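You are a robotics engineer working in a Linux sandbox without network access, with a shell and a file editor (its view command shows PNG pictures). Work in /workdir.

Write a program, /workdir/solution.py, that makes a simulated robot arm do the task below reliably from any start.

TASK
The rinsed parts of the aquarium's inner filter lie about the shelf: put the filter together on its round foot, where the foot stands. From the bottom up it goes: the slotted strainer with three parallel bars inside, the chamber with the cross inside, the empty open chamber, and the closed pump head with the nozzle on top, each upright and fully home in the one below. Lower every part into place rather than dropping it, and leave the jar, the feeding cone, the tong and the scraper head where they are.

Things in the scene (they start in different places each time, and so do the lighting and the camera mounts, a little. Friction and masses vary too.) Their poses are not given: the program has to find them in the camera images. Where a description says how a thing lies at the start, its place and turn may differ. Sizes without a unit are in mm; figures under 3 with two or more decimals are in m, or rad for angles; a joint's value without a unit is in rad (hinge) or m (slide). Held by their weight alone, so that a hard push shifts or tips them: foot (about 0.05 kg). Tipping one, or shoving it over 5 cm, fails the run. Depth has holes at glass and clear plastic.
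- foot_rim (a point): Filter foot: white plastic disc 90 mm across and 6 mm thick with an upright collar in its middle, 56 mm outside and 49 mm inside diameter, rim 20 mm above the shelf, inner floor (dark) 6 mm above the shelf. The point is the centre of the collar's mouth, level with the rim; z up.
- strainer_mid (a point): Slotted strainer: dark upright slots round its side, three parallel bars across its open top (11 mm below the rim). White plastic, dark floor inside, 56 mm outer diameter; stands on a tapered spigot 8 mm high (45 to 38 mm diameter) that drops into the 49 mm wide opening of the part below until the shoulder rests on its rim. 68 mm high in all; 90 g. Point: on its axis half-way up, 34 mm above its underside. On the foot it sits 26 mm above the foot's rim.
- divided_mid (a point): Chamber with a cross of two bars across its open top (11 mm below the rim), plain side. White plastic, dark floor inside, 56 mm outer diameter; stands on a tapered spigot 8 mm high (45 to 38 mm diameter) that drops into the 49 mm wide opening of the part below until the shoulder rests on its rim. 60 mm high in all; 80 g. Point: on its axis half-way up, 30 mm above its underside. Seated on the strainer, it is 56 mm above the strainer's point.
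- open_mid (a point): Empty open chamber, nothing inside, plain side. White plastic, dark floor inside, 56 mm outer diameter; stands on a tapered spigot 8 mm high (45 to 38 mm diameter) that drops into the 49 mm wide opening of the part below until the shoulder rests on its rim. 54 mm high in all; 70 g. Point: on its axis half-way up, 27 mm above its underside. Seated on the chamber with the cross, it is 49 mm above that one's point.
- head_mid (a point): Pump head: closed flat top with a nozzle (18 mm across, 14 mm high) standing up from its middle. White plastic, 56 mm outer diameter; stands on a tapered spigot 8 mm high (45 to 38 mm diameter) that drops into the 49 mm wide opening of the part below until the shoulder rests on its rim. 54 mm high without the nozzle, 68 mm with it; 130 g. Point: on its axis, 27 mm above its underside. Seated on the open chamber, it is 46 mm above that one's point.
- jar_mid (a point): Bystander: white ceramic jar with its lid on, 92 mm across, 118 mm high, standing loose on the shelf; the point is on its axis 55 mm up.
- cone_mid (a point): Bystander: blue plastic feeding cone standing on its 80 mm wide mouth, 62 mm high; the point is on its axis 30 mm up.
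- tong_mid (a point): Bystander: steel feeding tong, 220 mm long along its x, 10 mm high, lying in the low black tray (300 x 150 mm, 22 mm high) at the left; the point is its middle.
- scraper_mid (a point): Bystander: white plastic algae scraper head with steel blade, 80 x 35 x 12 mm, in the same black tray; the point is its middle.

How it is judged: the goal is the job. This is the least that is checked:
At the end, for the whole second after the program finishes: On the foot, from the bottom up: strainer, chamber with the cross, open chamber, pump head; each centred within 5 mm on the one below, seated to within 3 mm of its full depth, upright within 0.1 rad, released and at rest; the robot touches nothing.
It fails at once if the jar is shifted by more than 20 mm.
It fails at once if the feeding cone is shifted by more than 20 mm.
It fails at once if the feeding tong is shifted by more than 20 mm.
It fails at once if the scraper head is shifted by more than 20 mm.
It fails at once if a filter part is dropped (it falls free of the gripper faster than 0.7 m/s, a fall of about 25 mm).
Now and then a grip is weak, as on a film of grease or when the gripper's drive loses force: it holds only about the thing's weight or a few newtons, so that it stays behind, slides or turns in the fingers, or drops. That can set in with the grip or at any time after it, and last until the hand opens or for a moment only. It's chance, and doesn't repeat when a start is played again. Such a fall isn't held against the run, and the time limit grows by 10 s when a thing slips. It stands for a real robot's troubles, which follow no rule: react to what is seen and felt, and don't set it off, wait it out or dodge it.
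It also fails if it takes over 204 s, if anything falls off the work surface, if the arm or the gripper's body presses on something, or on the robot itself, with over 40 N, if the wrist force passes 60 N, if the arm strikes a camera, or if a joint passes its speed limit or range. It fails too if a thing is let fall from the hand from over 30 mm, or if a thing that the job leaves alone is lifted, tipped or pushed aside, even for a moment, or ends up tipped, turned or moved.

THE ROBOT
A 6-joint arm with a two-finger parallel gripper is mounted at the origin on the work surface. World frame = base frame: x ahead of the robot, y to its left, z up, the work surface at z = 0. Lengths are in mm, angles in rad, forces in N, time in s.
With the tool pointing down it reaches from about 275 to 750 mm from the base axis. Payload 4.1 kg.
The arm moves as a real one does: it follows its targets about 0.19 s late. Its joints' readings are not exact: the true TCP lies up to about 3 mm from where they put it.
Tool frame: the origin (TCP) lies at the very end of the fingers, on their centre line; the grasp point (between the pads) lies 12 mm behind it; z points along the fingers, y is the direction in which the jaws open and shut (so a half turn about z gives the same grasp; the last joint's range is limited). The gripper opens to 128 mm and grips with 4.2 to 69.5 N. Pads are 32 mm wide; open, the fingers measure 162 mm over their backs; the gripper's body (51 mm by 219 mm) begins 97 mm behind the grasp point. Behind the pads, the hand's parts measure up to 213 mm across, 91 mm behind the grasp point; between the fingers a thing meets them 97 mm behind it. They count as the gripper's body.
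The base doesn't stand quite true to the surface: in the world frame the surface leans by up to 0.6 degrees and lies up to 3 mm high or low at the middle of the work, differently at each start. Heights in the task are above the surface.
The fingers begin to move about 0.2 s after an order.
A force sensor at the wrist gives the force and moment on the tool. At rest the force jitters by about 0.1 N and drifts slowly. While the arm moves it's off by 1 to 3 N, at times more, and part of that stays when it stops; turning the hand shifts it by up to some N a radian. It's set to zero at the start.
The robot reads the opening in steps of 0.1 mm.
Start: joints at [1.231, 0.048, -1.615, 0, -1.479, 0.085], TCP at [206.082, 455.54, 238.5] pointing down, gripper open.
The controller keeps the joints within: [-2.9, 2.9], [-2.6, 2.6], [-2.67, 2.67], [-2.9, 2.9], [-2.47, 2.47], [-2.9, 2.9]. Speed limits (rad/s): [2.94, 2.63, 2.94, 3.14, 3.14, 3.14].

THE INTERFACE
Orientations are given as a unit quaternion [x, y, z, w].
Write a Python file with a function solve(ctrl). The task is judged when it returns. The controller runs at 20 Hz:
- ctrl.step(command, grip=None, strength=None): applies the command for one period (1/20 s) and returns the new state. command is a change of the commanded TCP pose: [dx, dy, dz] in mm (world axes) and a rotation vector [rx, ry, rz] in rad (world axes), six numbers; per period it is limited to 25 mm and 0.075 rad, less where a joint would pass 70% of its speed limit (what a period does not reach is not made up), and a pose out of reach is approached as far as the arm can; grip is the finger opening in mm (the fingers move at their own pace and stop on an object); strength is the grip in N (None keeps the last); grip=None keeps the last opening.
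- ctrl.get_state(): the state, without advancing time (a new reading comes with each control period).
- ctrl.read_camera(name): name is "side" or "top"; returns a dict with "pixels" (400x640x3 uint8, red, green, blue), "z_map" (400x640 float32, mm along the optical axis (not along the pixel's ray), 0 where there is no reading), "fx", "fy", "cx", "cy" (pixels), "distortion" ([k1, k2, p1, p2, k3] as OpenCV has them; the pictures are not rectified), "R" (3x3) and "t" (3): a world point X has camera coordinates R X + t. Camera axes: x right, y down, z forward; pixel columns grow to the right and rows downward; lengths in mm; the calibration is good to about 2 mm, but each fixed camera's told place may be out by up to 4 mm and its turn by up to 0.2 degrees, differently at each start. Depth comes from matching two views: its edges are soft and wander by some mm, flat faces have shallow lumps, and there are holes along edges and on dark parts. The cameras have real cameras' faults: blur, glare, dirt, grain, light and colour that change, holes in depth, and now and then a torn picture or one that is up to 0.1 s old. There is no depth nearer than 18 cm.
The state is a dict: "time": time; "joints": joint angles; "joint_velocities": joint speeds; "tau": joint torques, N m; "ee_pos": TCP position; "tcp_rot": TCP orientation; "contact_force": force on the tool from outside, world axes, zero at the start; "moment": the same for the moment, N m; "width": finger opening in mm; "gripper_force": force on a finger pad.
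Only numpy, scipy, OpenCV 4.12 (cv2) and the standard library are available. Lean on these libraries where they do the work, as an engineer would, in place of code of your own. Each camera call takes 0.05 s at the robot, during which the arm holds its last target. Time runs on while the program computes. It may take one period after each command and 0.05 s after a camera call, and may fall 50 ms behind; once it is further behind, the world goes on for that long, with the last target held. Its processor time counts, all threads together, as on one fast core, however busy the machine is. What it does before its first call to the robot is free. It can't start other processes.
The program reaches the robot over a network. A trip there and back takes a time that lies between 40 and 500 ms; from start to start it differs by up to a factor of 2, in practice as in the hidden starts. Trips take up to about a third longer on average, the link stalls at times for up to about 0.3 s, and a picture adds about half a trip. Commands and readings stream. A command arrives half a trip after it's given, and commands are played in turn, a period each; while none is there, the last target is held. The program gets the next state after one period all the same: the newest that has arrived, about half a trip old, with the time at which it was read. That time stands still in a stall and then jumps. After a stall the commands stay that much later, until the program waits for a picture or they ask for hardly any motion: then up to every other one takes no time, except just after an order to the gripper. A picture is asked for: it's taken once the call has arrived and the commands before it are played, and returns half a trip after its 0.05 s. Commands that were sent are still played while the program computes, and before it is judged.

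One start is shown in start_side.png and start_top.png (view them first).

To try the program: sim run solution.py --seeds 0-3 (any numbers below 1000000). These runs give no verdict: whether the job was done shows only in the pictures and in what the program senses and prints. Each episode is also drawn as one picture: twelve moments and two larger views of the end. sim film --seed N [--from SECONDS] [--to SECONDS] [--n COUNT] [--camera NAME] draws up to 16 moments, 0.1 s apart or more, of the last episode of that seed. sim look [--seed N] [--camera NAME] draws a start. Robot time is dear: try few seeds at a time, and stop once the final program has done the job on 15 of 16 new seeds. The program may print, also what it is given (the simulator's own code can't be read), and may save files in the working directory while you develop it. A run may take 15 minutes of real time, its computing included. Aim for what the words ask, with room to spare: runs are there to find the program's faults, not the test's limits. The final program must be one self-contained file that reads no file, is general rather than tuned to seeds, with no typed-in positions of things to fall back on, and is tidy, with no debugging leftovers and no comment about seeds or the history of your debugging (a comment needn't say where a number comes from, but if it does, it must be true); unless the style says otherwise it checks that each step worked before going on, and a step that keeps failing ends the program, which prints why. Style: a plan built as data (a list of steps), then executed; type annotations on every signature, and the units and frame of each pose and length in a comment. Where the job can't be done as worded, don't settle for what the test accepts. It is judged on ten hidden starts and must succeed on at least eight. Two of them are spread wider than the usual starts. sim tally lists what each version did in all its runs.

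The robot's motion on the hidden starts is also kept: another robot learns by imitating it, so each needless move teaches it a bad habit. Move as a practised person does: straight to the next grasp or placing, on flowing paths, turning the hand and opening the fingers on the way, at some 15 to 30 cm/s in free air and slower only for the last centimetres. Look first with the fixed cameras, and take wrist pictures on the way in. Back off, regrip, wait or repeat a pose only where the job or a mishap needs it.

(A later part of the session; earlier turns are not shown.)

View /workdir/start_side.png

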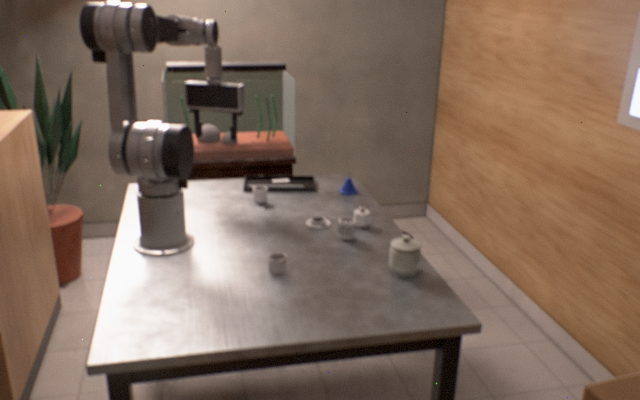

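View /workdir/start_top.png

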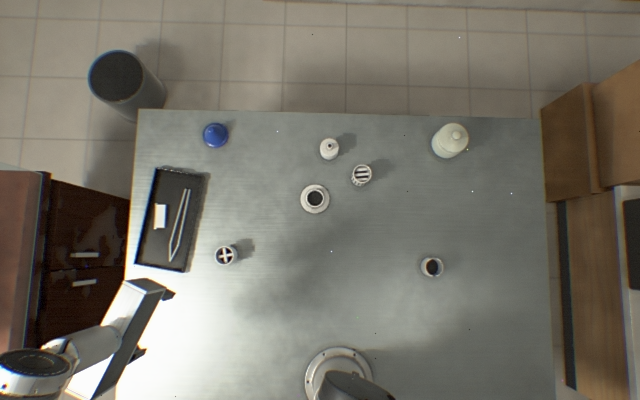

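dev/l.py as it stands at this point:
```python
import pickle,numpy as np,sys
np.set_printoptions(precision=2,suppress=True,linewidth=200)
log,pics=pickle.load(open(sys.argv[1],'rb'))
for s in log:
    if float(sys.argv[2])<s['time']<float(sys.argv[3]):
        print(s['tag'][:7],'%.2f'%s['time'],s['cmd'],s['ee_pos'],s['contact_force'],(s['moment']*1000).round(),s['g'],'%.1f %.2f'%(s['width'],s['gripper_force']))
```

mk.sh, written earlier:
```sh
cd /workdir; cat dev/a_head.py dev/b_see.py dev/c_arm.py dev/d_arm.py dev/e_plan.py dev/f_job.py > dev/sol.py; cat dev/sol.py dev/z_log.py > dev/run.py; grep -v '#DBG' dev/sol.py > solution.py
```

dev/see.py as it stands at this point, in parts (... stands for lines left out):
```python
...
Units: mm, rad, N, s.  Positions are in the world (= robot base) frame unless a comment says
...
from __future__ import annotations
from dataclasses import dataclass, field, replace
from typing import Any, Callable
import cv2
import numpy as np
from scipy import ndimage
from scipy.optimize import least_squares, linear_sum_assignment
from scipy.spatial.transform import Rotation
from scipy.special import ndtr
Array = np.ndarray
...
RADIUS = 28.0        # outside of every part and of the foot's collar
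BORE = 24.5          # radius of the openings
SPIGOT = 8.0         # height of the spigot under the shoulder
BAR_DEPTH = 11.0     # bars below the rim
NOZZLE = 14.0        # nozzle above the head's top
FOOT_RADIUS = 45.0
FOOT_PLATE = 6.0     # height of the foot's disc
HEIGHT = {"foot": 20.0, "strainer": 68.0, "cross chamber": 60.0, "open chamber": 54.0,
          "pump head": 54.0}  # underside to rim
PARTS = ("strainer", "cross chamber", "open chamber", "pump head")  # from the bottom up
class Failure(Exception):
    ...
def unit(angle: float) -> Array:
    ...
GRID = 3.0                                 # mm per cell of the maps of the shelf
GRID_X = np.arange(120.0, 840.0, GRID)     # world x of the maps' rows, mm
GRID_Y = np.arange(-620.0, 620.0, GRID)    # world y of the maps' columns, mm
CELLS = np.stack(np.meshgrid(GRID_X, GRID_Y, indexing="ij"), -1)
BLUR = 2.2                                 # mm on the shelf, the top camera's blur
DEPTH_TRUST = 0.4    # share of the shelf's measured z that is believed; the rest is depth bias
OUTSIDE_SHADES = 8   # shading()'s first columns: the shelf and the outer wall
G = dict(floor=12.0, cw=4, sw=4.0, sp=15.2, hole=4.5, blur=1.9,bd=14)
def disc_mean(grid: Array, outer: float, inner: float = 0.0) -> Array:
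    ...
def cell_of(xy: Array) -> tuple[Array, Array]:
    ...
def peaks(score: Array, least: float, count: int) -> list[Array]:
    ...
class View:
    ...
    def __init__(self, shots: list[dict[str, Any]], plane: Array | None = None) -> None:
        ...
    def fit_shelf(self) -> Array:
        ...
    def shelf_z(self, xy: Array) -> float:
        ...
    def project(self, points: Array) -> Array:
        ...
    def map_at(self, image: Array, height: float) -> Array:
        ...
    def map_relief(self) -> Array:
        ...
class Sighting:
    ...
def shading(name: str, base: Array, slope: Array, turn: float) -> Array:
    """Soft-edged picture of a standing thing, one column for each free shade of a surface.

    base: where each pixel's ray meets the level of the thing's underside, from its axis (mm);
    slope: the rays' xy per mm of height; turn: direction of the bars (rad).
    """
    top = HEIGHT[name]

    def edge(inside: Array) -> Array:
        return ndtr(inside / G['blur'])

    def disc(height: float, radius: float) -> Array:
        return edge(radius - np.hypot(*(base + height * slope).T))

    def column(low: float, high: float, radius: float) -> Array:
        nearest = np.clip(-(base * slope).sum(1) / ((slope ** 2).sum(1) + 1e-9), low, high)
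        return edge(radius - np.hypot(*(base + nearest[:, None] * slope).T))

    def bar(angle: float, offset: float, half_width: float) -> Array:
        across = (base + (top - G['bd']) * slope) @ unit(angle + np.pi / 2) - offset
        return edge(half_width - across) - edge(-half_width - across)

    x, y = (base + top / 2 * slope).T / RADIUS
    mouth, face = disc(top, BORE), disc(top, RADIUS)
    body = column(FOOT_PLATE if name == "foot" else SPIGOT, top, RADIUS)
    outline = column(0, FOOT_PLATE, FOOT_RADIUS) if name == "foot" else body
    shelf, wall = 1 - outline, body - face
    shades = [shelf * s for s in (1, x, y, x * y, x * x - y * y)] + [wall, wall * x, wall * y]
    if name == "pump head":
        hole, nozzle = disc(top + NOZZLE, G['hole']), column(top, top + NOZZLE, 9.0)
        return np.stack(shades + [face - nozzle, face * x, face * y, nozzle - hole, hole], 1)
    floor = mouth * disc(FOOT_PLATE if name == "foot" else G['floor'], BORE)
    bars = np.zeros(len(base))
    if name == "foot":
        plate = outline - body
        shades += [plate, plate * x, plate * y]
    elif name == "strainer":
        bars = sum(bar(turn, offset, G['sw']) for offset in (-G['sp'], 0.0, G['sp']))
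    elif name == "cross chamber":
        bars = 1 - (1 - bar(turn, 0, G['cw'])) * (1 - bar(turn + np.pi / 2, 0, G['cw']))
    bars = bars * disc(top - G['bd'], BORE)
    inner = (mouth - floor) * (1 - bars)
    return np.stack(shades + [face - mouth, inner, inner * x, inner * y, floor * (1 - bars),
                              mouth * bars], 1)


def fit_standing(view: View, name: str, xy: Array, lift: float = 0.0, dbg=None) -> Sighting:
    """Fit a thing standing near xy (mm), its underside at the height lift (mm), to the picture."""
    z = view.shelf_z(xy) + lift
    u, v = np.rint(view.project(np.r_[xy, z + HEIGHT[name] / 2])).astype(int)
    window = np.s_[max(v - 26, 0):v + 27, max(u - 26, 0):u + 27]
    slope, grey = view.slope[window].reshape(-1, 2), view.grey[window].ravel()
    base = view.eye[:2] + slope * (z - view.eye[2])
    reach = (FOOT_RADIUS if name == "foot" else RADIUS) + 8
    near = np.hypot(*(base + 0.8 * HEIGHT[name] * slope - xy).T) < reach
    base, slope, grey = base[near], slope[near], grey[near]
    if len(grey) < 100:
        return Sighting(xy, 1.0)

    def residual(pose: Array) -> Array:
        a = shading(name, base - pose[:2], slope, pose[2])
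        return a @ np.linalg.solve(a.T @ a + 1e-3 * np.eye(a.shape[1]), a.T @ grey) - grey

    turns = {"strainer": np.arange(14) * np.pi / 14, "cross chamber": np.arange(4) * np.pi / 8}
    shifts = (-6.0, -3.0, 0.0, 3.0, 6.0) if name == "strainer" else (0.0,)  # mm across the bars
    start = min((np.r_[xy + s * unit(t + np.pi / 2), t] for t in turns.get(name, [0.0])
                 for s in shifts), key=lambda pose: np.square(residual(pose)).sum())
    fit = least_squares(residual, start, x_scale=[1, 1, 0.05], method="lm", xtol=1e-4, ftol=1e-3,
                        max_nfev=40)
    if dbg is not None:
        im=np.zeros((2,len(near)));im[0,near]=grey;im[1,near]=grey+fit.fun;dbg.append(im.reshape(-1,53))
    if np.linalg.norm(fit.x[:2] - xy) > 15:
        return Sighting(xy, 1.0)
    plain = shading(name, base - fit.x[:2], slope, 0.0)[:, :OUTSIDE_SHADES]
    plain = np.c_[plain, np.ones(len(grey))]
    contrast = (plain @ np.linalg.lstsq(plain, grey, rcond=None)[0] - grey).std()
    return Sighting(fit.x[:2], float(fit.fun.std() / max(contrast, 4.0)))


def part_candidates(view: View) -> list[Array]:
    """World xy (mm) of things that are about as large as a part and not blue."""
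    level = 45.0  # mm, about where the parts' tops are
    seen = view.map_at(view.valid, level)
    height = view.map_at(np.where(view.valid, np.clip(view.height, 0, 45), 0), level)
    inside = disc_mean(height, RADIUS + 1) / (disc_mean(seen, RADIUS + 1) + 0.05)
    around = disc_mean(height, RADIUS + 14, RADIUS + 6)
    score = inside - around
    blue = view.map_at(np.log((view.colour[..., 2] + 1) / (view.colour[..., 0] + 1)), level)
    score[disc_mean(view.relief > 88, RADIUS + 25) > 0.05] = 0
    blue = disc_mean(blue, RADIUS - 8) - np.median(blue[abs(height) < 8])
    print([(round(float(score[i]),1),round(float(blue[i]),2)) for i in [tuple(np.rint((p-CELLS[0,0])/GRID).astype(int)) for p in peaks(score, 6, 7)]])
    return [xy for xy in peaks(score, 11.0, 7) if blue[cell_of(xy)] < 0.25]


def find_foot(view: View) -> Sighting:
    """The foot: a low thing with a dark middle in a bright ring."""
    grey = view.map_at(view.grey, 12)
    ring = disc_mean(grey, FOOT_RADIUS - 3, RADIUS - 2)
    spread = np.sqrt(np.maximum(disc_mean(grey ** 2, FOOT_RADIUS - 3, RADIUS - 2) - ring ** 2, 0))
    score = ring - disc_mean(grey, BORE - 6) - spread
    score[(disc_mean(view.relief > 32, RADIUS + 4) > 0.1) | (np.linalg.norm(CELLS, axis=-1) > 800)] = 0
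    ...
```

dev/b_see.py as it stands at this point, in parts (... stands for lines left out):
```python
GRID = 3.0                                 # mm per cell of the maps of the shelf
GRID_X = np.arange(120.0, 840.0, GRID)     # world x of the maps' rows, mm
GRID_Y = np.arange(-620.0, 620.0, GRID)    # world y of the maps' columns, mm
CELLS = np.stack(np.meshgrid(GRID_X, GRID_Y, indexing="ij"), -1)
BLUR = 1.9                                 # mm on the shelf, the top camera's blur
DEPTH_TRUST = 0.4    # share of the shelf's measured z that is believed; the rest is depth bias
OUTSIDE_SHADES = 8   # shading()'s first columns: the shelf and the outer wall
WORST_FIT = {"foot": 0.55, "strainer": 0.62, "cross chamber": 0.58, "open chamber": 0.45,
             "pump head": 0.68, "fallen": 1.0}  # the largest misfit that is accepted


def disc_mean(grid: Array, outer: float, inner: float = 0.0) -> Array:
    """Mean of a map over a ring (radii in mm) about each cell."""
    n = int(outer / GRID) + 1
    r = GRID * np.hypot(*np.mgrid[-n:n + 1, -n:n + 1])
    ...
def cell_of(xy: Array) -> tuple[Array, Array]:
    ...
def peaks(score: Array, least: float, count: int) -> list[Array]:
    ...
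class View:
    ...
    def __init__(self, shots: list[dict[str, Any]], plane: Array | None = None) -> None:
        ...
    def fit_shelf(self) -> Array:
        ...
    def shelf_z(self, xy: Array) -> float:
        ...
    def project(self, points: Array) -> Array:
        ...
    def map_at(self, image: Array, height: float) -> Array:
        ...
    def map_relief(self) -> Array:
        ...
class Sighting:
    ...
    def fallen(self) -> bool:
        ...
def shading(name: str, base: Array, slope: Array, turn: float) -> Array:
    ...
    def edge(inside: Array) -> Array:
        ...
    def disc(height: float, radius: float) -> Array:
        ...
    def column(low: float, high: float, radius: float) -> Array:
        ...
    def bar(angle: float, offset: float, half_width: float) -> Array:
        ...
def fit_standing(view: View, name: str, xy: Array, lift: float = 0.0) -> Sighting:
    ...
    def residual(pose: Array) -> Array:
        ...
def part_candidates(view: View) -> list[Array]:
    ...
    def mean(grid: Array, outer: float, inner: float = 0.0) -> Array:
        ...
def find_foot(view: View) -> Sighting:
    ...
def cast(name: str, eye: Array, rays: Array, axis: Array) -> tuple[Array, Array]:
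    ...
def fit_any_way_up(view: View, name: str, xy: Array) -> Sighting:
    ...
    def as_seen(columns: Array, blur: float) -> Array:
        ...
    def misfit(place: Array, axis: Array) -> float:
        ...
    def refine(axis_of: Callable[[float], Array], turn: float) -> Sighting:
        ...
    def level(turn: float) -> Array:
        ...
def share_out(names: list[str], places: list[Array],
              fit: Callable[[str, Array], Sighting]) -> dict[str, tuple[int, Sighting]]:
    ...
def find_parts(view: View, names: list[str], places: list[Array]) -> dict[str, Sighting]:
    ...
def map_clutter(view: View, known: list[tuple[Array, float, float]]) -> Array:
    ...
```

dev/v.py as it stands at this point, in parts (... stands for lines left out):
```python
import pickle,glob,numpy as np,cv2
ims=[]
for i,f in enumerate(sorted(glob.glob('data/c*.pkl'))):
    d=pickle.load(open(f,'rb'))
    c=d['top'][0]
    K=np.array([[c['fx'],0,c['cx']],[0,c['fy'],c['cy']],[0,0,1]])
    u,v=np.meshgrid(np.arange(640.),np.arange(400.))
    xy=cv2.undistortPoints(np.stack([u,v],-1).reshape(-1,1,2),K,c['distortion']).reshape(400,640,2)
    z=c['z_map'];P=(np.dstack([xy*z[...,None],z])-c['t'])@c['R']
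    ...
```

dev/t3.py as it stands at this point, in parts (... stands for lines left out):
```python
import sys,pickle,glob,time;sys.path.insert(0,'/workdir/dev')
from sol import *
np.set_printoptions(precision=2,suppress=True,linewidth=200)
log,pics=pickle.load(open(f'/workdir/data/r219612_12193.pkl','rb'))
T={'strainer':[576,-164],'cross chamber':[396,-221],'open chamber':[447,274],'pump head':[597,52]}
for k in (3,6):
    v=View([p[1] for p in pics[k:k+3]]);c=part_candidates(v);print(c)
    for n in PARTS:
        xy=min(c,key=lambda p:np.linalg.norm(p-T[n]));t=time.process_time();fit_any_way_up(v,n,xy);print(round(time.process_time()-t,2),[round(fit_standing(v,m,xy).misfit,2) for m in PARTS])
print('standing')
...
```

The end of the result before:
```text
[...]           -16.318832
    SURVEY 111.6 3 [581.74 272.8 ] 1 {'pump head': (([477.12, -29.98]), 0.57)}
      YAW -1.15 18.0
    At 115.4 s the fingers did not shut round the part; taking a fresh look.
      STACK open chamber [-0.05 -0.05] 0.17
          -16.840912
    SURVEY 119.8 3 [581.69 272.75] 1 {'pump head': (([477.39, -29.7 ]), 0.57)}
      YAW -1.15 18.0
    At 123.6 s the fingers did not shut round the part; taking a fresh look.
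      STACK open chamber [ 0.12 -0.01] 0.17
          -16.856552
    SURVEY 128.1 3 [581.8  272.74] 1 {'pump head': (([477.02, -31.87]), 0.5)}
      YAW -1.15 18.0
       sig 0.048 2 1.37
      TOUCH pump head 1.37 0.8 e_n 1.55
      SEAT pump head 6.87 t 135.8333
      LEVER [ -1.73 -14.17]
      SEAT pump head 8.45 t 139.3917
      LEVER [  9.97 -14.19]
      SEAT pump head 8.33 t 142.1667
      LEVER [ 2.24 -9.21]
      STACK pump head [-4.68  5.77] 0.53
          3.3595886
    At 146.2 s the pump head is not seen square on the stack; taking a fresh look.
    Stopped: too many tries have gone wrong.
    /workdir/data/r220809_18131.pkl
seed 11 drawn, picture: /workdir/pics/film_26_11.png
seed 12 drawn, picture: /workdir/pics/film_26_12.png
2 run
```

```bash
cd /workdir; python3 dev/l.py data/r220211_17051.pkl 11.1 13.2|cut -c1-130; echo ...; python3 dev/l.py data/r220211_17051.pkl 14.8 15.9|cut -c1-130; echo; python3 dev/l.py data/r220211_17051.pkl 45.9 47.4|cut -c1-130; echo ...; python3 dev/l.py data/r220211_17051.pkl 49.3 51|cut -c1-130; sim film --seed 9 --from 10.8 --to 21 --n 8
```

View /workdir/pics/film_24_9.png

```text
seat 11.12 [534.4  336.08  34.84] [534.99 336.1   41.42] [-0.4  -0.45 -0.9 ] [3. 7. 8.] None 55.6 9.00
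seat 11.17 [534.4  336.08  34.34] [535.07 336.16  40.92] [-0.51 -0.3  -0.8 ] [  3. -11.   6.] None 55.6 9.00
seat 11.21 [534.4  336.08  33.84] [535.11 336.19  40.4 ] [-0.28 -0.31 -1.02] [10. -5.  2.] None 55.6 9.00
seat 11.26 [534.4  336.08  33.34] [535.06 336.16  39.75] [-0.01 -0.43 -0.89] [8. 2. 7.] None 55.6 9.00
seat 11.35 [534.4  336.08  32.84] [534.82 335.96  38.66] [-1.25 -1.41  5.84] [-246.  161.   -4.] None 55.6 9.00
seat 11.39 [534.4  336.08  38.37] [534.78 335.94  38.32] [-1.08 -1.64  5.53] [-211.  173.    6.] None 55.6 9.00
seat 11.44 [534.4  336.08  38.37] [534.92 336.04  37.96] [-0.99 -1.22  5.4 ] [-190.  141.    9.] None 55.6 9.00
seat 11.49 [534.4  336.08  38.37] [535.   336.1   37.56] [-1.06 -1.03  4.33] [-114.  135.  -14.] None 55.6 8.99
seat 11.53 [534.4  336.08  38.37] [535.03 336.12  37.15] [-0.69 -1.06  3.68] [-108.  122.    5.] None 55.4 8.98
seat 11.58 [534.4  336.08  38.37] [534.98 336.08  36.53] [-0.63 -1.11  2.97] [-114.   96.    6.] None 55.4 8.97
seat 11.62 [534.4  336.08  38.37] [534.88 336.02  35.93] [-0.77 -1.28  2.02] [-106.   69.   16.] None 55.3 8.96
seat 11.68 [534.4  336.08  38.37] [534.75 335.91  35.2 ] [-0.97 -1.11  2.88] [-132.   56.    6.] None 55.3 8.97
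seat 11.73 [534.4  336.08  38.37] [534.62 335.81  34.44] [-0.8  -1.42  4.11] [-178.   75.   15.] None 55.2 8.99
seat 11.78 [534.4  336.08  38.37] [534.55 335.77  33.96] [-0.77 -1.3   3.9 ] [-158.   18.    5.] None 55.1 9.00
seat 11.83 [534.4  336.08  38.37] [534.48 335.72  33.96] [ 0.1  -0.72  2.41] [ -94. -107.   -6.] None 55.1 8.98
seat 11.87 [534.4  336.08  38.37] [534.19 335.57  34.15] [-0.4  -0.75 -0.76] [-13. -31.   8.] None 55.1 8.94
seat 11.92 [534.4  336.08  38.37] [533.71 335.42  34.76] [-0.58 -0.91 -1.35] [11. 10. 23.] None 55.1 8.93
seat 11.97 [534.4  336.08  38.37] [533.72 335.45  35.81] [-0.36 -0.75 -1.2 ] [ -3. -11.   6.] None 55.1 8.93
seat 12.03 [534.4  336.08  38.37] [534.   335.65  36.74] [ 0.   -0.74 -1.05] [  5. -21.  13.] None 55.1 8.93
seat 12.10 [534.4  336.08  38.37] [534.41 335.95  37.8 ] [-0.29 -0.36 -1.01] [ 9. -9. -4.] None 55.1 8.93
seat 12.12 [534.4  336.08  38.37] [534.46 335.98  37.94] [-0.29 -0.11 -1.24] [ 14. -24.  15.] None 55.1 8.93
seat 12.12 [534.4  336.08  38.37] [534.46 335.98  37.94] [-0.29 -0.11 -1.24] [ 14. -24.  15.] None 55.1 8.93
seat 12.24 [534.4  336.08  38.37] [534.46 336.06  38.27] [-0.1  -0.27 -1.21] [  9. -17.  -2.] None 55.1 8.93
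seat 12.28 [534.4  336.08  38.37] [534.42 336.07  38.28] [ 0.02 -0.32 -1.12] [ -5. -12.  -4.] None 55.1 8.93
seat 12.32 [534.4  336.08  38.37] [534.37 336.1   38.27] [-0.01 -0.3  -1.13] [ 2. -6.  1.] None 55.1 8.93
seat 12.38 [534.4  336.08  38.37] [534.34 336.11  38.28] [-0.01 -0.17 -0.97] [13. -1.  6.] None 55.1 8.93
seat 12.44 [534.4  336.08  38.37] [534.3  336.12  38.28] [-0.03 -0.34 -1.08] [-5. -8.  8.] None 55.1 8.93
seat 12.49 [534.4  336.08  39.16] [534.29 336.11  38.28] [-0.14 -0.29 -0.95] [  8. -19.   4.] None 55.1 8.93
seat 12.54 [534.37 335.88  40.83] [534.28 336.11  38.27] [-0.08 -0.32 -0.96] [ -8. -16.  -3.] None 55.1 8.93
seat 12.59 [534.15 334.09  41.66] [534.28 336.12  38.28] [-0.1  -0.33 -0.92] [-0.  4.  8.] None 55.1 8.93
seat 12.63 [533.94 332.4   41.67] [534.28 336.12  38.29] [-0.07 -0.37 -1.04] [3. 2. 1.] None 55.1 8.93
seat 12.68 [533.84 331.61  41.67] [534.31 336.14  38.32] [-0.12 -0.37 -0.89] [-3. -0.  0.] None 55.1 8.93
seat 12.74 [533.84 331.61  41.67] [534.33 336.15  38.34] [-0.03 -0.39 -0.94] [ 3. -2.  1.] None 55.1 8.93
seat 12.79 [533.84 331.61  41.67] [534.33 336.16  38.34] [-0.14 -0.38 -1.03] [-0. -8. 15.] None 55.1 8.93
seat 12.82 [533.84 331.61  41.67] [534.33 336.16  38.34] [-0.18 -0.3  -0.87] [  2. -22.   2.] None 55.1 8.93
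seat 12.84 [533.84 331.61  41.67] [534.33 336.16  38.35] [-0.15 -0.34 -0.92] [11. -2.  9.] None 55.1 8.93
seat 12.89 [533.84 331.61  41.67] [534.27 336.12  38.36] [-0.04 -0.37 -0.88] [ 4. -3.  7.] None 55.1 8.93
seat 12.98 [533.84 331.61  41.67] [533.95 335.87  38.91] [-0.31 -0.47 -1.09] [-2. 10. 15.] None 55.1 8.93
seat 13.03 [533.84 331.61  41.67] [533.98 335.78  39.79] [-0.11 -0.06 -1.17] [27.  1. -0.] None 55.1 8.93
seat 13.06 [533.84 331.61  41.67] [534.09 335.63  40.3 ] [-0.08  0.03 -0.99] [ 26. -19.   3.] None 55.1 8.93
seat 13.11 [533.84 331.61  41.67] [534.25 334.97  41.26] [-0.06 -0.28 -0.85] [ 17. -10.   3.] None 55.1 8.93
seat 13.19 [533.84 331.61  41.67] [534.11 333.41  42.25] [-0.53 -1.07 -0.8 ] [-18.  -7.  19.] None 55.1 8.93
...
seat 14.86 [533.84 331.61  30.67] [533.85 331.57  36.28] [-0.47 -0.37 -0.7 ] [ 11. -11.  13.] None 55.1 8.93
seat 14.91 [533.84 331.61  30.17] [533.86 331.58  35.81] [-0.1  -0.19 -0.8 ] [-2. -4.  6.] None 55.1 8.93
seat 14.96 [533.84 331.61  29.67] [533.89 331.61  35.35] [ 0.03 -0.01  0.05] [ 33. -10.   8.] None 55.1 8.92
seat 15.01 [533.84 331.61  29.17] [533.97 331.66  34.91] [0.01 0.38 1.15] [82. -3. -9.] None 55.1 8.94
seat 15.03 [533.84 331.61  28.67] [534.03 331.7   34.71] [0.23 0.37 1.7 ] [ 85. -25.  -8.] None 55.0 8.97
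seat 15.06 [533.84 331.61  34.42] [534.1  331.75  34.53] [0.06 0.91 2.3 ] [119. -45.  11.] None 55.0 8.96
seat 15.11 [533.84 331.61  34.42] [534.24 331.85  34.16] [0.31 0.75 2.73] [ 92. -77.   0.] None 55.0 8.98
seat 15.23 [533.84 331.61  34.42] [534.34 331.92  33.07] [0.61 0.5  3.52] [  83. -141.   10.] None 54.9 9.00
seat 15.30 [533.84 331.61  34.42] [534.23 331.84  32.3 ] [0.56 0.34 2.86] [ 27. -94.  12.] None 54.9 8.98
seat 15.35 [533.84 331.61  34.42] [534.06 331.72  31.67] [0.37 0.21 2.41] [  21. -100.   20.] None 54.8 8.99
seat 15.38 [533.84 331.61  34.42] [534.   331.68  31.35] [0.38 0.46 2.64] [  88. -111.   19.] None 54.8 8.99
seat 15.43 [533.84 331.61  34.42] [533.9 331.6  30.7] [0.28 0.61 2.54] [ 80. -86.  17.] None 54.7 8.98
seat 15.47 [533.84 331.61  34.42] [533.87 331.58  30.13] [0.1  0.72 4.71] [ 152. -111.   26.] None 54.6 8.97
seat 15.51 [533.84 331.61  34.42] [533.89 331.61  29.87] [-0.98  1.26  9.6 ] [289. 166.  32.] None 54.6 9.00
seat 15.56 [533.84 331.61  34.42] [533.88 331.6   29.88] [0.1  1.33 6.8 ] [322.  14.  13.] None 54.6 9.00
seat 15.65 [533.84 331.61  34.42] [532.97 330.94  30.51] [-0.29 -0.4  -1.  ] [13. 17.  8.] None 54.6 9.00
seat 15.70 [533.84 331.61  34.42] [532.77 330.79  31.25] [-0.25 -0.57 -1.14] [-4.  4.  6.] None 54.6 9.00
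seat 15.73 [533.84 331.61  34.42] [532.86 330.86  31.82] [ 0.06 -0.12 -0.9 ] [0. 0. 6.] None 54.6 9.00
seat 15.78 [533.84 331.61  34.42] [533.16 331.08  32.69] [-0.33  0.   -0.82] [  5. -15.   1.] None 54.6 9.00
seat 15.84 [533.84 331.61  34.42] [533.54 331.35  33.53] [ 0.04 -0.16 -0.71] [ 9. -6. -6.] None 54.6 9.00
seat 15.89 [533.84 331.61  34.42] [533.76 331.51  33.99] [ 0.13 -0.03 -0.75] [  8. -13.   6.] None 54.6 8.99

seat 45.92 [538.61 333.43  94.23] [538.86 333.41 100.29] [-1.03 -0.5  -1.44] [-4.  2. 15.] None 55.2 9.00
seat 45.97 [538.61 333.43  93.73] [538.73 333.38  99.56] [-0.69 -0.59 -1.12] [-1. -7. 12.] None 55.2 9.00
seat 46.03 [538.61 333.43  93.23] [538.63 333.37  98.71] [-0.91 -0.59 -1.33] [-17.  -6.  21.] None 55.2 9.00
seat 46.08 [538.61 333.43  92.73] [538.64 333.41  98.2 ] [-1.02 -0.53  0.63] [39. -3. 19.] None 55.2 9.00
seat 46.12 [538.61 333.43  92.23] [538.69 333.46  97.94] [-1.   -0.45  2.45] [45. -9. 15.] None 55.2 8.99
seat 46.16 [538.61 333.43  97.58] [538.77 333.54  97.64] [-1.27 -0.31 -0.97] [10. 94. 12.] None 55.2 9.00
seat 46.21 [538.61 333.43  97.58] [538.78 333.56  97.19] [-0.92 -0.14 -1.01] [ 5. 38. 19.] None 55.2 9.00
seat 46.27 [538.61 333.43  97.58] [538.69 333.48  96.48] [-1.38  0.13 -0.93] [-10.  43.   9.] None 55.2 9.00
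seat 46.32 [538.61 333.43  97.58] [538.58 333.41  95.83] [-1.14 -0.23 -1.06] [-5. 40.  7.] None 55.2 9.00
seat 46.33 [538.61 333.43  97.58] [538.55 333.39  95.62] [-1.25 -0.27 -1.02] [-18.  56.  10.] None 55.2 9.00
seat 46.38 [538.61 333.43  97.58] [538.5  333.35  95.02] [-1.29 -0.2  -1.13] [-15.  49.  20.] None 55.2 9.00
seat 46.43 [538.61 333.43  97.58] [538.49 333.35  94.47] [-1.52 -0.36 -1.4 ] [-18.  53.  10.] None 55.2 9.00
seat 46.51 [538.61 333.43  97.58] [538.52 333.37  93.74] [-1.26 -0.38 -1.33] [-20.  43.  22.] None 55.2 9.00
seat 46.58 [538.61 333.43  97.58] [538.49 333.35  93.17] [-0.97 -0.47 -1.27] [-10.  43.  14.] None 55.2 9.00
seat 46.62 [538.61 333.43  97.58] [538.4  333.28  93.19] [-0.86 -0.27 -1.18] [ 8. 20. 20.] None 55.2 9.00
seat 46.67 [538.61 333.43  97.58] [538.11 333.06  93.52] [-1.28 -0.44 -1.63] [-7.  5. 20.] None 55.2 9.00
seat 46.72 [538.61 333.43  97.58] [537.98 332.98  94.36] [-1.14 -0.55 -1.68] [-27.   5.  14.] None 55.2 9.00
seat 46.77 [538.61 333.43  97.58] [538.22 333.16  95.42] [-0.95 -0.57 -1.53] [-8.  7. 16.] None 55.2 9.00
seat 46.80 [538.61 333.43  97.58] [538.47 333.33  96.1 ] [-1.04 -0.43 -1.6 ] [-12. -11.  25.] None 55.2 9.00
seat 46.85 [538.61 333.43  97.58] [538.75 333.53  96.92] [-1.06 -0.37 -1.78] [-6. -1. 13.] None 55.2 9.00
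seat 46.91 [538.61 333.43  97.58] [538.87 333.62  97.48] [-1.32 -0.33 -1.52] [-12. -26.  20.] None 55.2 9.00
seat 46.96 [538.61 333.43  97.58] [538.84 333.59  97.63] [-1.06 -0.29 -1.52] [ 0. -5. 23.] None 55.2 9.00
seat 47.00 [538.61 333.43  97.58] [538.79 333.56  97.65] [-1.21 -0.34 -1.48] [-9. -7. 17.] None 55.2 9.00
seat 47.00 [538.61 333.43  97.58] [538.79 333.56  97.65] [-1.21 -0.34 -1.48] [-9. -7. 17.] None 55.2 9.00
seat 47.04 [538.61 333.43  97.58] [538.75 333.54  97.65] [-1.16 -0.35 -1.5 ] [-4. -4. 27.] None 55.2 9.00
seat 47.09 [538.61 333.43  98.37] [538.72 333.51  97.65] [-1.   -0.32 -1.52] [-15.   4.  12.] None 55.2 9.00
seat 47.19 [538.54 333.24 100.04] [538.69 333.49  97.65] [-1.01 -0.29 -1.35] [-6. -5. 13.] None 55.2 9.00
seat 47.24 [537.93 331.54 100.87] [538.68 333.47  97.64] [-1.03 -0.35 -1.43] [-6.  2. 20.] None 55.2 9.00
seat 47.29 [537.35 329.94 100.88] [538.68 333.47  97.65] [-1.06 -0.24 -1.38] [-13.  -6.  20.] None 55.2 9.00
seat 47.36 [537.09 329.19 100.88] [538.67 333.47  97.65] [-1.03 -0.19 -1.36] [-8. -2. 17.] None 55.2 9.00
...
seat 49.33 [537.09 329.19  92.38] [537.04 329.17  97.32] [-0.97 -0.24 -1.36] [-8. -0. 13.] None 55.2 9.00
seat 49.35 [537.09 329.19  91.88] [537.03 329.15  97.05] [-1.2  -0.33 -1.42] [-2. -0. 20.] None 55.2 9.00
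seat 49.40 [537.09 329.19  91.38] [537.02 329.15  96.55] [-1.4  -0.45 -1.47] [-2. -4. 27.] None 55.2 9.00
seat 49.48 [537.09 329.19  90.88] [537.07 329.18  95.87] [-1.3  -0.2  -1.61] [ 0. -3. 23.] None 55.2 9.00
seat 49.52 [537.09 329.19  90.38] [537.1  329.2   95.41] [-1.45 -0.22 -1.35] [-10.   2.  21.] None 55.2 9.00
seat 49.58 [537.09 329.19  89.88] [537.11 329.21  94.94] [-1.19 -0.45 -1.05] [ 5. -2. 21.] None 55.2 9.00
seat 49.62 [537.09 329.19  89.38] [537.12 329.22  94.46] [-1.19 -0.06 -1.07] [42. 20. 25.] None 55.2 9.00
seat 49.67 [537.09 329.19  88.88] [537.12 329.22  94.05] [-1.33 -0.18 -0.87] [46. 17. 17.] None 55.2 9.00
seat 49.72 [537.09 329.19  88.38] [537.11 329.22  93.54] [-1.23  0.01 -1.11] [48. 38. 19.] None 55.2 9.00
seat 49.78 [537.09 329.19  87.88] [537.11 329.21  92.87] [-1.29 -0.23 -1.38] [49. 23. 13.] None 55.2 9.00
seat 49.83 [537.09 329.19  87.38] [537.1  329.2   92.35] [-1.25 -0.35 -1.08] [47. 45. 20.] None 55.2 9.00
seat 49.88 [537.09 329.19  86.88] [537.08 329.19  91.93] [-1.37 -0.05 -1.07] [42. 38. 11.] None 55.2 9.00
seat 49.92 [537.09 329.19  86.38] [537.06 329.19  91.42] [-1.46 -0.4  -1.02] [36. 54. 10.] None 55.2 9.00
seat 49.98 [537.09 329.19  85.88] [537.06 329.18  90.91] [-1.83 -0.15 -0.63] [ 70. 101.  16.] None 55.2 9.00
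seat 49.99 [537.09 329.19  85.38] [537.06 329.18  90.75] [-1.66 -0.13 -0.61] [51. 57. 27.] None 55.2 9.00
seat 50.04 [537.09 329.19  84.88] [537.1  329.19  90.45] [-2.79 -1.06 11.78] [-188.  396.    9.] None 55.2 9.00
seat 50.09 [537.09 329.19  90.1 ] [537.13 329.21  90.42] [-3.79 -1.76 14.69] [-358.  659.   18.] None 55.2 9.01
seat 50.14 [537.09 329.19  90.1 ] [537.19 329.24  90.42] [-4.22 -2.06 14.84] [-458.  790.   14.] None 55.2 9.01
seat 50.19 [537.09 329.19  90.1 ] [537.45 329.43  90.4 ] [-4.42 -2.66 15.67] [-520.  787.   28.] None 55.2 9.01
seat 50.27 [537.09 329.19  90.1 ] [537.73 329.61  90.11] [-4.25 -2.11 17.38] [-509.  801.   -4.] None 55.2 9.03
seat 50.33 [537.09 329.19  90.1 ] [537.86 329.72  89.71] [-3.94 -1.86 17.32] [-446.  726.  -44.] None 55.1 9.00
seat 50.38 [537.09 329.19  90.1 ] [537.95 329.78  89.28] [-3.17 -1.66 16.45] [-360.  634.  -65.] None 55.1 9.01
seat 50.42 [537.09 329.19  90.1 ] [538.02 329.83  88.79] [-3.14 -1.52 16.42] [-334.  568.  -68.] None 55.1 9.01
seat 50.44 [537.09 329.19  90.1 ] [538.03 329.85  88.62] [-2.95 -1.59 16.41] [-312.  543.  -74.] None 55.1 9.01
seat 50.49 [537.09 329.19  90.1 ] [538.06 329.86  88.13] [-2.4  -0.98 16.25] [-210.  393.  -88.] None 55.1 9.01
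seat 50.56 [537.09 329.19  90.1 ] [538.02 329.84  88.05] [-1.28 -0.23 12.11] [-34.  93. -75.] None 55.0 9.00
seat 50.61 [537.09 329.19  90.1 ] [537.88 329.76  88.18] [-0.36  0.43  0.7 ] [  67. -105.   15.] None 55.0 9.00
seat 50.68 [537.09 329.19  90.1 ] [537.1  329.21  88.24] [-0.91  0.05 -0.83] [ 58. -25.  18.] None 55.0 8.99
seat 50.73 [537.09 329.19  90.1 ] [536.77 328.97  88.3 ] [-1.03  0.04 -1.32] [ 32. -11.  24.] None 55.0 8.99
seat 50.77 [537.09 329.19  90.1 ] [536.66 328.89  88.44] [-0.97  0.02 -1.22] [40. -1. 29.] None 55.0 8.99
seat 50.83 [537.09 329.19  90.1 ] [536.65 328.88  88.69] [-1.06  0.12 -1.24] [ 6. -8. 20.] None 55.0 8.99
seat 50.88 [537.09 329.19  90.1 ] [536.71 328.93  89.  ] [-1.29 -0.32 -1.59] [ 1. -6. 14.] None 55.0 8.99
seat 50.91 [537.09 329.19  90.1 ] [536.8  328.99  89.22] [-1.14 -0.12 -1.52] [-12.   9.  10.] None 55.0 8.99
seat 50.96 [537.09 329.19  90.1 ] [536.92 329.08  89.51] [-0.87 -0.46 -1.58] [-8. -9. 15.] None 55.0 8.99
picture: /workdir/pics/part_1_9.png
```

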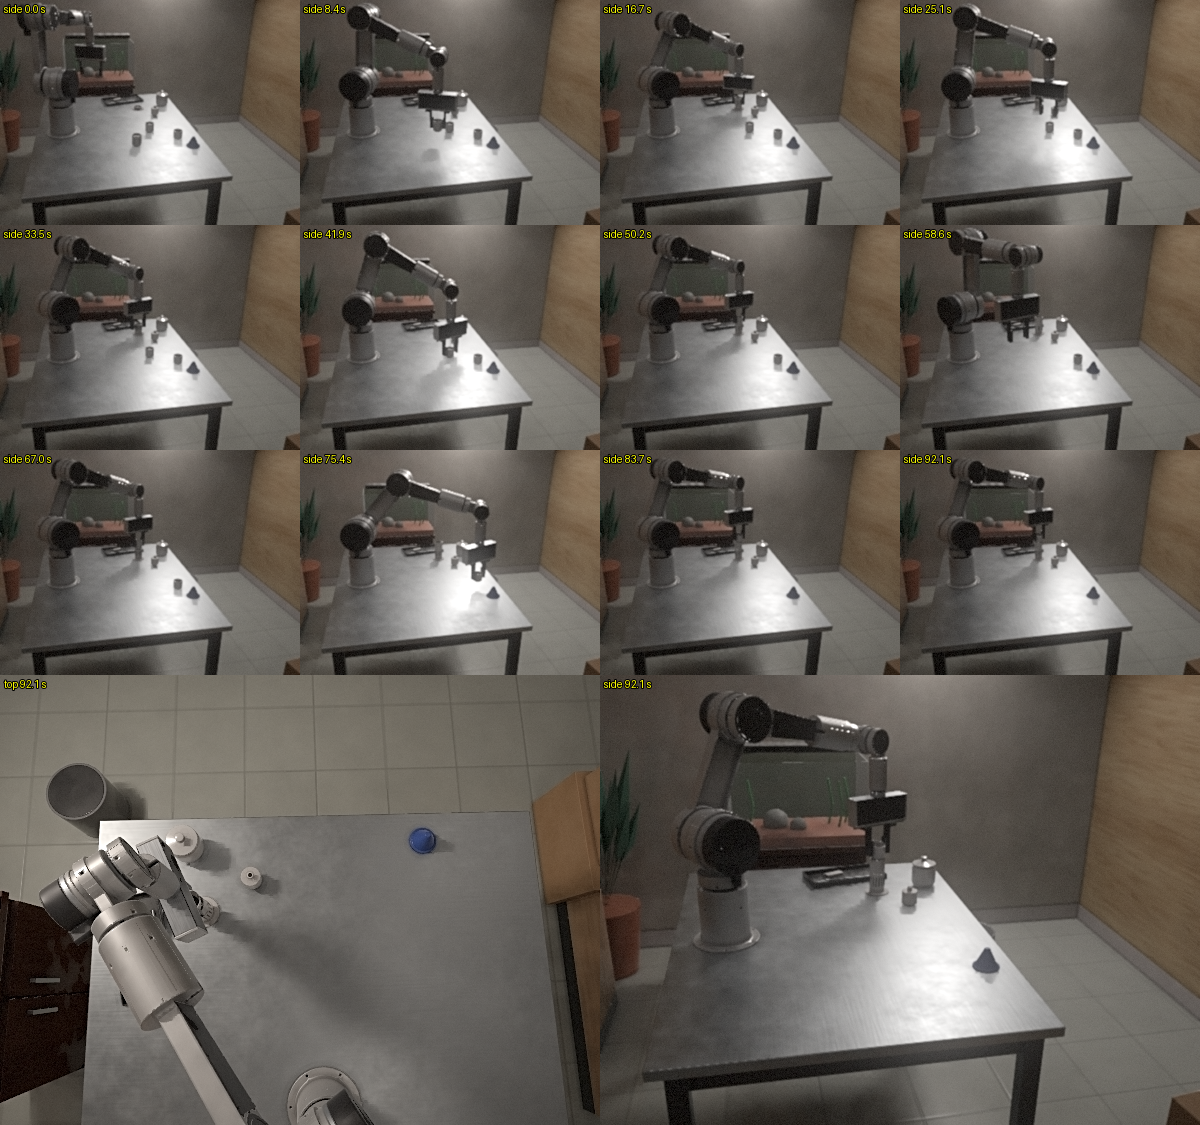

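```bash
cd /workdir; cat > dev/t4.py <<'E'
import sys,pickle,glob,time;sys.path.insert(0,'/workdir/dev')
from sol import *
np.set_printoptions(precision=2,suppress=True,linewidth=200)
C=[]
shots,log,pics=pickle.load(open('data/x1.pkl','rb'))
for k,i in ((1,2),(2,4),(3,6),(4,8)): C.append((pics[i][1],[498.7,194.7],k))
log,pics=pickle.load(open('data/r220211_17051.pkl','rb'))
C+=[(pics[3][1],[532.6,328],1),(pics[7][1],[532.6,328],2)]
log,pics=pickle.load(open('data/r220809_18131.pkl','rb'));C+=[(pics[-1][1],[581.8,272.7],4),(pics[-3][1],[580.3,273.9],3)]
for f,xy in (('r219891_14109',[635.5,-184.2]),('r219888_14110',[417.7,-326.1]),('r219905_14114',[472,61.5]),('r219856_14116',[473,-98.3])):
    C.append((pickle.load(open(f'data/{f}.pkl','rb'))[1][-1][1],xy,4))
pickle.dump(C,open('data/stacks.pk','wb'))
ims=[]
for c,xy,k in C:
    v=View([c]);u,w=np.rint(v.project(np.r_[xy,seat_height(k)/2])).astype(int)
    im=cv2.resize(c['pixels'][w-36:w+36,u-36:u+36,::-1],None,fx=6,fy=6,interpolation=2)
    for h,r,col in((6,45,(0,0,255)),(seat_height(k)+8,28,(0,255,0))):
        for a in np.arange(0,6.28,.3):
            p=(v.project(np.r_[xy+r*unit(a),h+v.shelf_z(np.array(xy))])-[u-36,w-36]+.5)*6;cv2.circle(im,tuple(p.astype(int).tolist()),1,col,-1)
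    ims.append(im)
cv2.imwrite('pics/m.png',np.vstack([np.hstack(ims[i*4:i*4+4]) for i in range(3)]))
E
python3 dev/t4.py
```

View /workdir/pics/m.png

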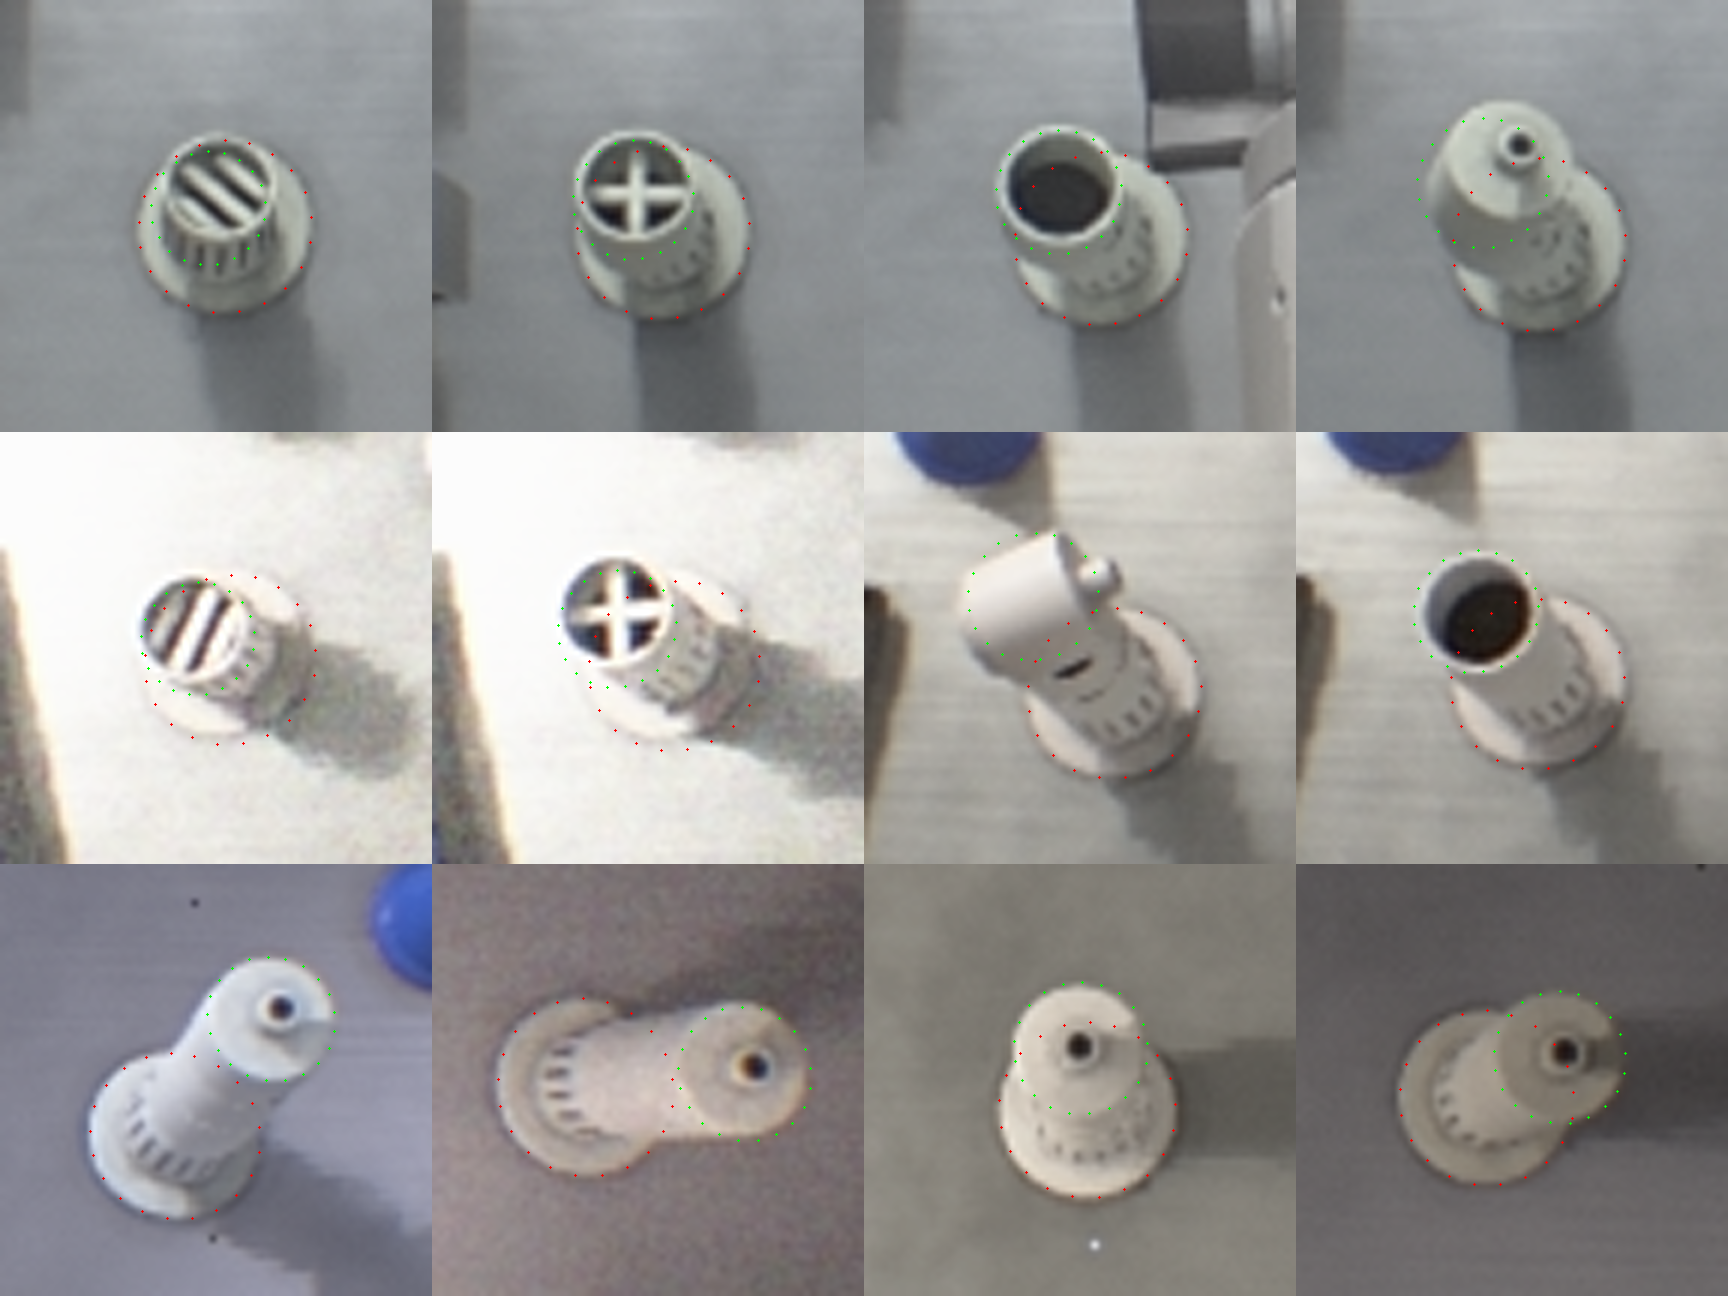

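```bash
cd /workdir; python3 - <<'E'
s=open('dev/b_see.py').read()
a=s.index("def fit_standing");b=s.index("def part_candidates")
s=s[:a]+'''def fit_standing(view: View, name: str, xy: Array, lift: float = 0.0,
                 may_tilt: bool = False) -> Sighting:
    """Fit a thing standing near xy (mm), its underside at the height lift (mm), to the picture."""
    z, top = view.shelf_z(xy) + lift, HEIGHT[name]
    u, v = np.rint(view.project(np.r_[xy, z + top / 2])).astype(int)
    window = np.s_[max(v - 26, 0):v + 27, max(u - 26, 0):u + 27]
    slope, grey = view.slope[window].reshape(-1, 2), view.grey[window].ravel()
    base = view.eye[:2] + slope * (z - view.eye[2])
    reach = (FOOT_RADIUS if name == "foot" else RADIUS) + 8
    near = np.hypot(*(base + 0.8 * top * slope - xy).T) < reach
    base, slope, grey = base[near], slope[near], grey[near]
    if len(grey) < 100:
        return Sighting(xy, 1.0)

    def model(pose: Array) -> tuple[Array, Array]:
        """Columns and their shades for: the top's xy, the bars' turn and, if given, the tilt."""
        tilt = pose[3:] if len(pose) > 3 else np.zeros(2)
        a = shading(name, base - pose[:2] + top * tilt, slope - tilt, pose[2])
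        return a, np.linalg.solve(a.T @ a + 1e-3 * np.eye(a.shape[1]), a.T @ grey)

    def residual(pose: Array) -> Array:
        a, shades = model(pose)
        return a @ shades - grey

    def refine(start: Array) -> Array:
        return least_squares(residual, start, x_scale=[1, 1, 0.05, 0.03, 0.03][:len(start)],
                             method="lm", xtol=1e-4, ftol=1e-3, max_nfev=40).x

    if name == "strainer":
        starts = [np.r_[xy + shift * unit(turn + np.pi / 2), turn]
                  for turn in np.arange(14) * np.pi / 14 for shift in (-6, -3, 0, 3, 6)]
    elif name == "pump head":
        starts = [np.r_[xy + shift, 0] for shift in 4.0 * np.mgrid[-2:3, -2:3].reshape(2, -1).T]
    else:
        starts = [np.r_[xy, turn] for turn in np.arange(4) * np.pi / 8]
    pose = refine(min(starts, key=lambda start: np.square(residual(start)).sum()))
    if may_tilt:
        pose = refine(np.r_[pose, 0, 0])
    a, shades = model(pose)
    print("      fit", name, pose[:2] - xy, pose[3:], shades[-2] - shades[-1]) if may_tilt else 0  #DBG
    if np.linalg.norm(pose[:2] - xy) > 18 or shades[-2] - shades[-1] < LEAST_DARKNESS:
        return Sighting(xy, 1.0)
    plain = np.c_[a[:, :OUTSIDE_SHADES], np.ones(len(grey))]
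    contrast = (plain @ np.linalg.lstsq(plain, grey, rcond=None)[0] - grey).std()
    misfit = np.hypot((a @ shades - grey).std(), 2.0) / np.hypot(contrast, 2.0)
    axis = np.r_[pose[3:], 1.0] if may_tilt else UP
    return Sighting(pose[:2], float(misfit), lift, axis / np.linalg.norm(axis))


'''+s[b:]
s=s.replace('''    return np.stack(shades + [face - mouth, inner, inner * x, inner * y, floor * (1 - bars),
                              mouth * bars], 1)''','''    bright = [face - mouth, mouth * bars] if bars.any() else [face - mouth]
    return np.stack(shades + [inner, inner * x, inner * y, *bright, floor * (1 - bars)], 1)''')
s=s.replace("[face - nozzle, face * x, face * y, nozzle - hole, hole]","[face * x, face * y, nozzle - hole, face - nozzle, hole]")
s=s.replace("turn: direction of the bars (rad).\n","turn: direction of the bars (rad).\n    The last two columns are a white surface and the dark one that it surrounds.\n")
s=s.replace("WORST_FIT = ","LEAST_DARKNESS = 30  # grey levels by which a floor or the nozzle's hole is darker than white\nWORST_FIT = ")
s=s.replace('"pump head": 0.68','"pump head": 0.8')
open('dev/b_see.py','w').write(s)
E
sh dev/mk.sh; cat > dev/t5.py <<'E'
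import sys,pickle,glob,time;sys.path.insert(0,'/workdir/dev')
import sol
from sol import *
np.set_printoptions(precision=2,suppress=True,linewidth=200)
for c,xy,k in pickle.load(open('data/stacks.pk','rb')):
    v=View([c]);n=PARTS[k-1];s=fit_standing(v,n,np.array(xy,float),seat_height(k-1),True);s=fit_standing(v,n,s.xy,seat_height(k-1),True);print(k,s.xy-xy,round(s.misfit,2))
src=open('dev/sol.py').read().replace("    a, shades = model(pose)\n    print","    a, shades = model(pose); global DK; DK=shades[-2]-shades[-1]\n    print");exec(src,sol.__dict__)
V=[sol.View(pickle.load(open(f,'rb'))['top']) for f in sorted(glob.glob('data/c*.pkl'))]
for f,ks in (('r220797_18132',(3,6,9,12,15,18,21)),('r220809_18131',(3,12)),('r219612_12193',(3,6))):
    pics=pickle.load(open(f'data/{f}.pkl','rb'))[1];V+=[sol.View([p[1] for p in pics[k:k+3]]) for k in ks]
for v in V:
    ft=sol.find_foot(v);o=[]
    for xy in sol.part_candidates(v):
        r=[]
        for n in PARTS:
            s=sol.fit_standing(v,n,xy)
            if s.misfit<sol.WORST_FIT[n]+.05: r.append('%s %.2f/%d'%(n[0],s.misfit,sol.DK))
        o.append(' '.join(r) or '-(%d)'%sol.DK)
    print('%.2f'%ft.misfit,' | '.join(o))
E
OMP_NUM_THREADS=1 python3 dev/t5.py
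```

```text
      fit strainer [10.34 -5.17] [ 0.82 -0.14] 1148.9118591511296
      fit strainer [ 0.8  -0.72] [ 0.27 -0.09] 135.3215531678133
1 [11.14 -5.88] 0.53
      fit cross chamber [ 8.   -0.81] [ 0.22 -0.06] 148.38030505684912
      fit cross chamber [-0.26 -0.14] [ 0.21 -0.07] 145.1361581986545
2 [ 7.74 -0.95] 0.46
      fit open chamber [ 4.06 -1.09] [ 0.23 -0.09] 194.2302952426929
      fit open chamber [-0.08 -0.04] [ 0.22 -0.07] 188.3953119659232
3 [ 3.97 -1.13] 0.28
      fit pump head [-7.03 -6.93] [1.12 1.  ] -64.85118757787878
      fit pump head [-7.03 -6.93] [1.12 1.  ] -64.85118757787878
4 [0. 0.] 1.0
      fit strainer [6.52 3.96] [0.25 0.37] -161.86502573376157
      fit strainer [6.52 3.96] [0.25 0.37] -161.86502573376157
1 [0. 0.] 1.0
      fit cross chamber [ 4.   -5.72] [0.1  0.07] -19.333570609180242
      fit cross chamber [ 4.   -5.72] [0.1  0.07] -19.333570609180242
2 [0. 0.] 1.0
      fit pump head [-7.01  5.73] [-0.21 -0.12] -12.599211887717871
      fit pump head [-7.01  5.73] [-0.21 -0.12] -12.599211887717871
4 [0. 0.] 1.0
      fit open chamber [ 0.06 -0.73] [0.02 0.02] 206.4490292695666
      fit open chamber [0. 0.] [0.02 0.02] 206.2687067404417
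3 [ 0.06 -0.73] 0.17
      fit pump head [-0.46 -0.37] [ 0.05 -0.05] 148.52297398122138
      fit pump head [0. 0.] [ 0.05 -0.05] 148.53339262448662
4 [-0.46 -0.37] 0.54
      fit pump head [2.49 1.71] [ 0.   -0.06] 126.98718411862055
      fit pump head [-0.01 -0.59] [ 0.   -0.02] 127.00799259890734
4 [2.48 1.12] 0.49
      fit pump head [-2.37  0.81] [ 0.09 -0.06] 162.74647514061252
      fit pump head [-0.26  0.1 ] [ 0.13 -0.07] 162.8337687832263
4 [-2.63  0.91] 0.44
      fit pump head [0.48 1.03] [ 0.03 -0.08] 99.46895558741139
      fit pump head [ 0.01 -0.09] [ 0.03 -0.07] 99.47317844288912
4 [0.48 0.94] 0.58
0.30 p 0.56/139 | s 0.44/108 | c 0.36/150 | s 0.42/35 o 0.20/154 p 0.58/60
0.29 p 0.54/129 | s 0.43/136 | c 0.33/153 | o 0.22/183 p 0.63/47
0.26 p 0.58/146 | s 0.32/183 | c 0.30/181 | o 0.19/202 p 0.64/77
0.27 p 0.55/113 | s 0.49/153 | c 0.28/142 | o 0.20/198 p 0.62/71
0.26 p 0.52/101 | s 0.46/122 | c 0.37/102 | o 0.20/134 p 0.64/51
0.30 p 0.66/140 | s 0.49/170 | c 0.33/188 | s 0.37/36 o 0.19/223 p 0.55/54
0.26 p 0.54/136 | s 0.43/153 | c 0.31/157 | o 0.22/148 p 0.58/44
0.28 p 0.55/136 | s 0.47/137 | c 0.29/173 | o 0.20/192 p 0.57/55
0.27 p 0.58/95 | s 0.37/111 | c 0.31/114 | o 0.22/120 p 0.58/36
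0.30 p 0.65/96 | s 0.41/158 | c 0.34/146 | s 0.43/57 o 0.16/178
0.28 p 0.59/93 | s 0.50/115 | c 0.31/144 | s 0.39/31 o 0.22/160
0.28 p 0.58/135 | s 0.42/136 | c 0.29/135 | o 0.20/155 p 0.65/57
0.27 p 0.54/140 | -(-15) | -(-8) | s 0.43/148
0.27 -(-10) | p 0.52/135 | -(-4) | s 0.41/163
0.28 -(-13) | -(-7) | -(-11) | s 0.42/141
0.28 -(-6) | -(-12) | -(-11) | s 0.41/163
0.24 -(-2) | -(-9) | -(-9) | s 0.42/159
0.28 -(-7) | -(-7) | -(-4) | s 0.38/169
0.26 p 0.59/119 | -(-7) | -(-8) | s 0.40/166
0.28 -(-5) | c 0.29/172 | -(18) | o 0.20/192 p 0.57/55
0.41 -(-5)
0.28 -(-10) | -(-14) | -(-8) | -(-53)
0.28 -(-12) | -(-11) | -(-13) | -(-7)
```

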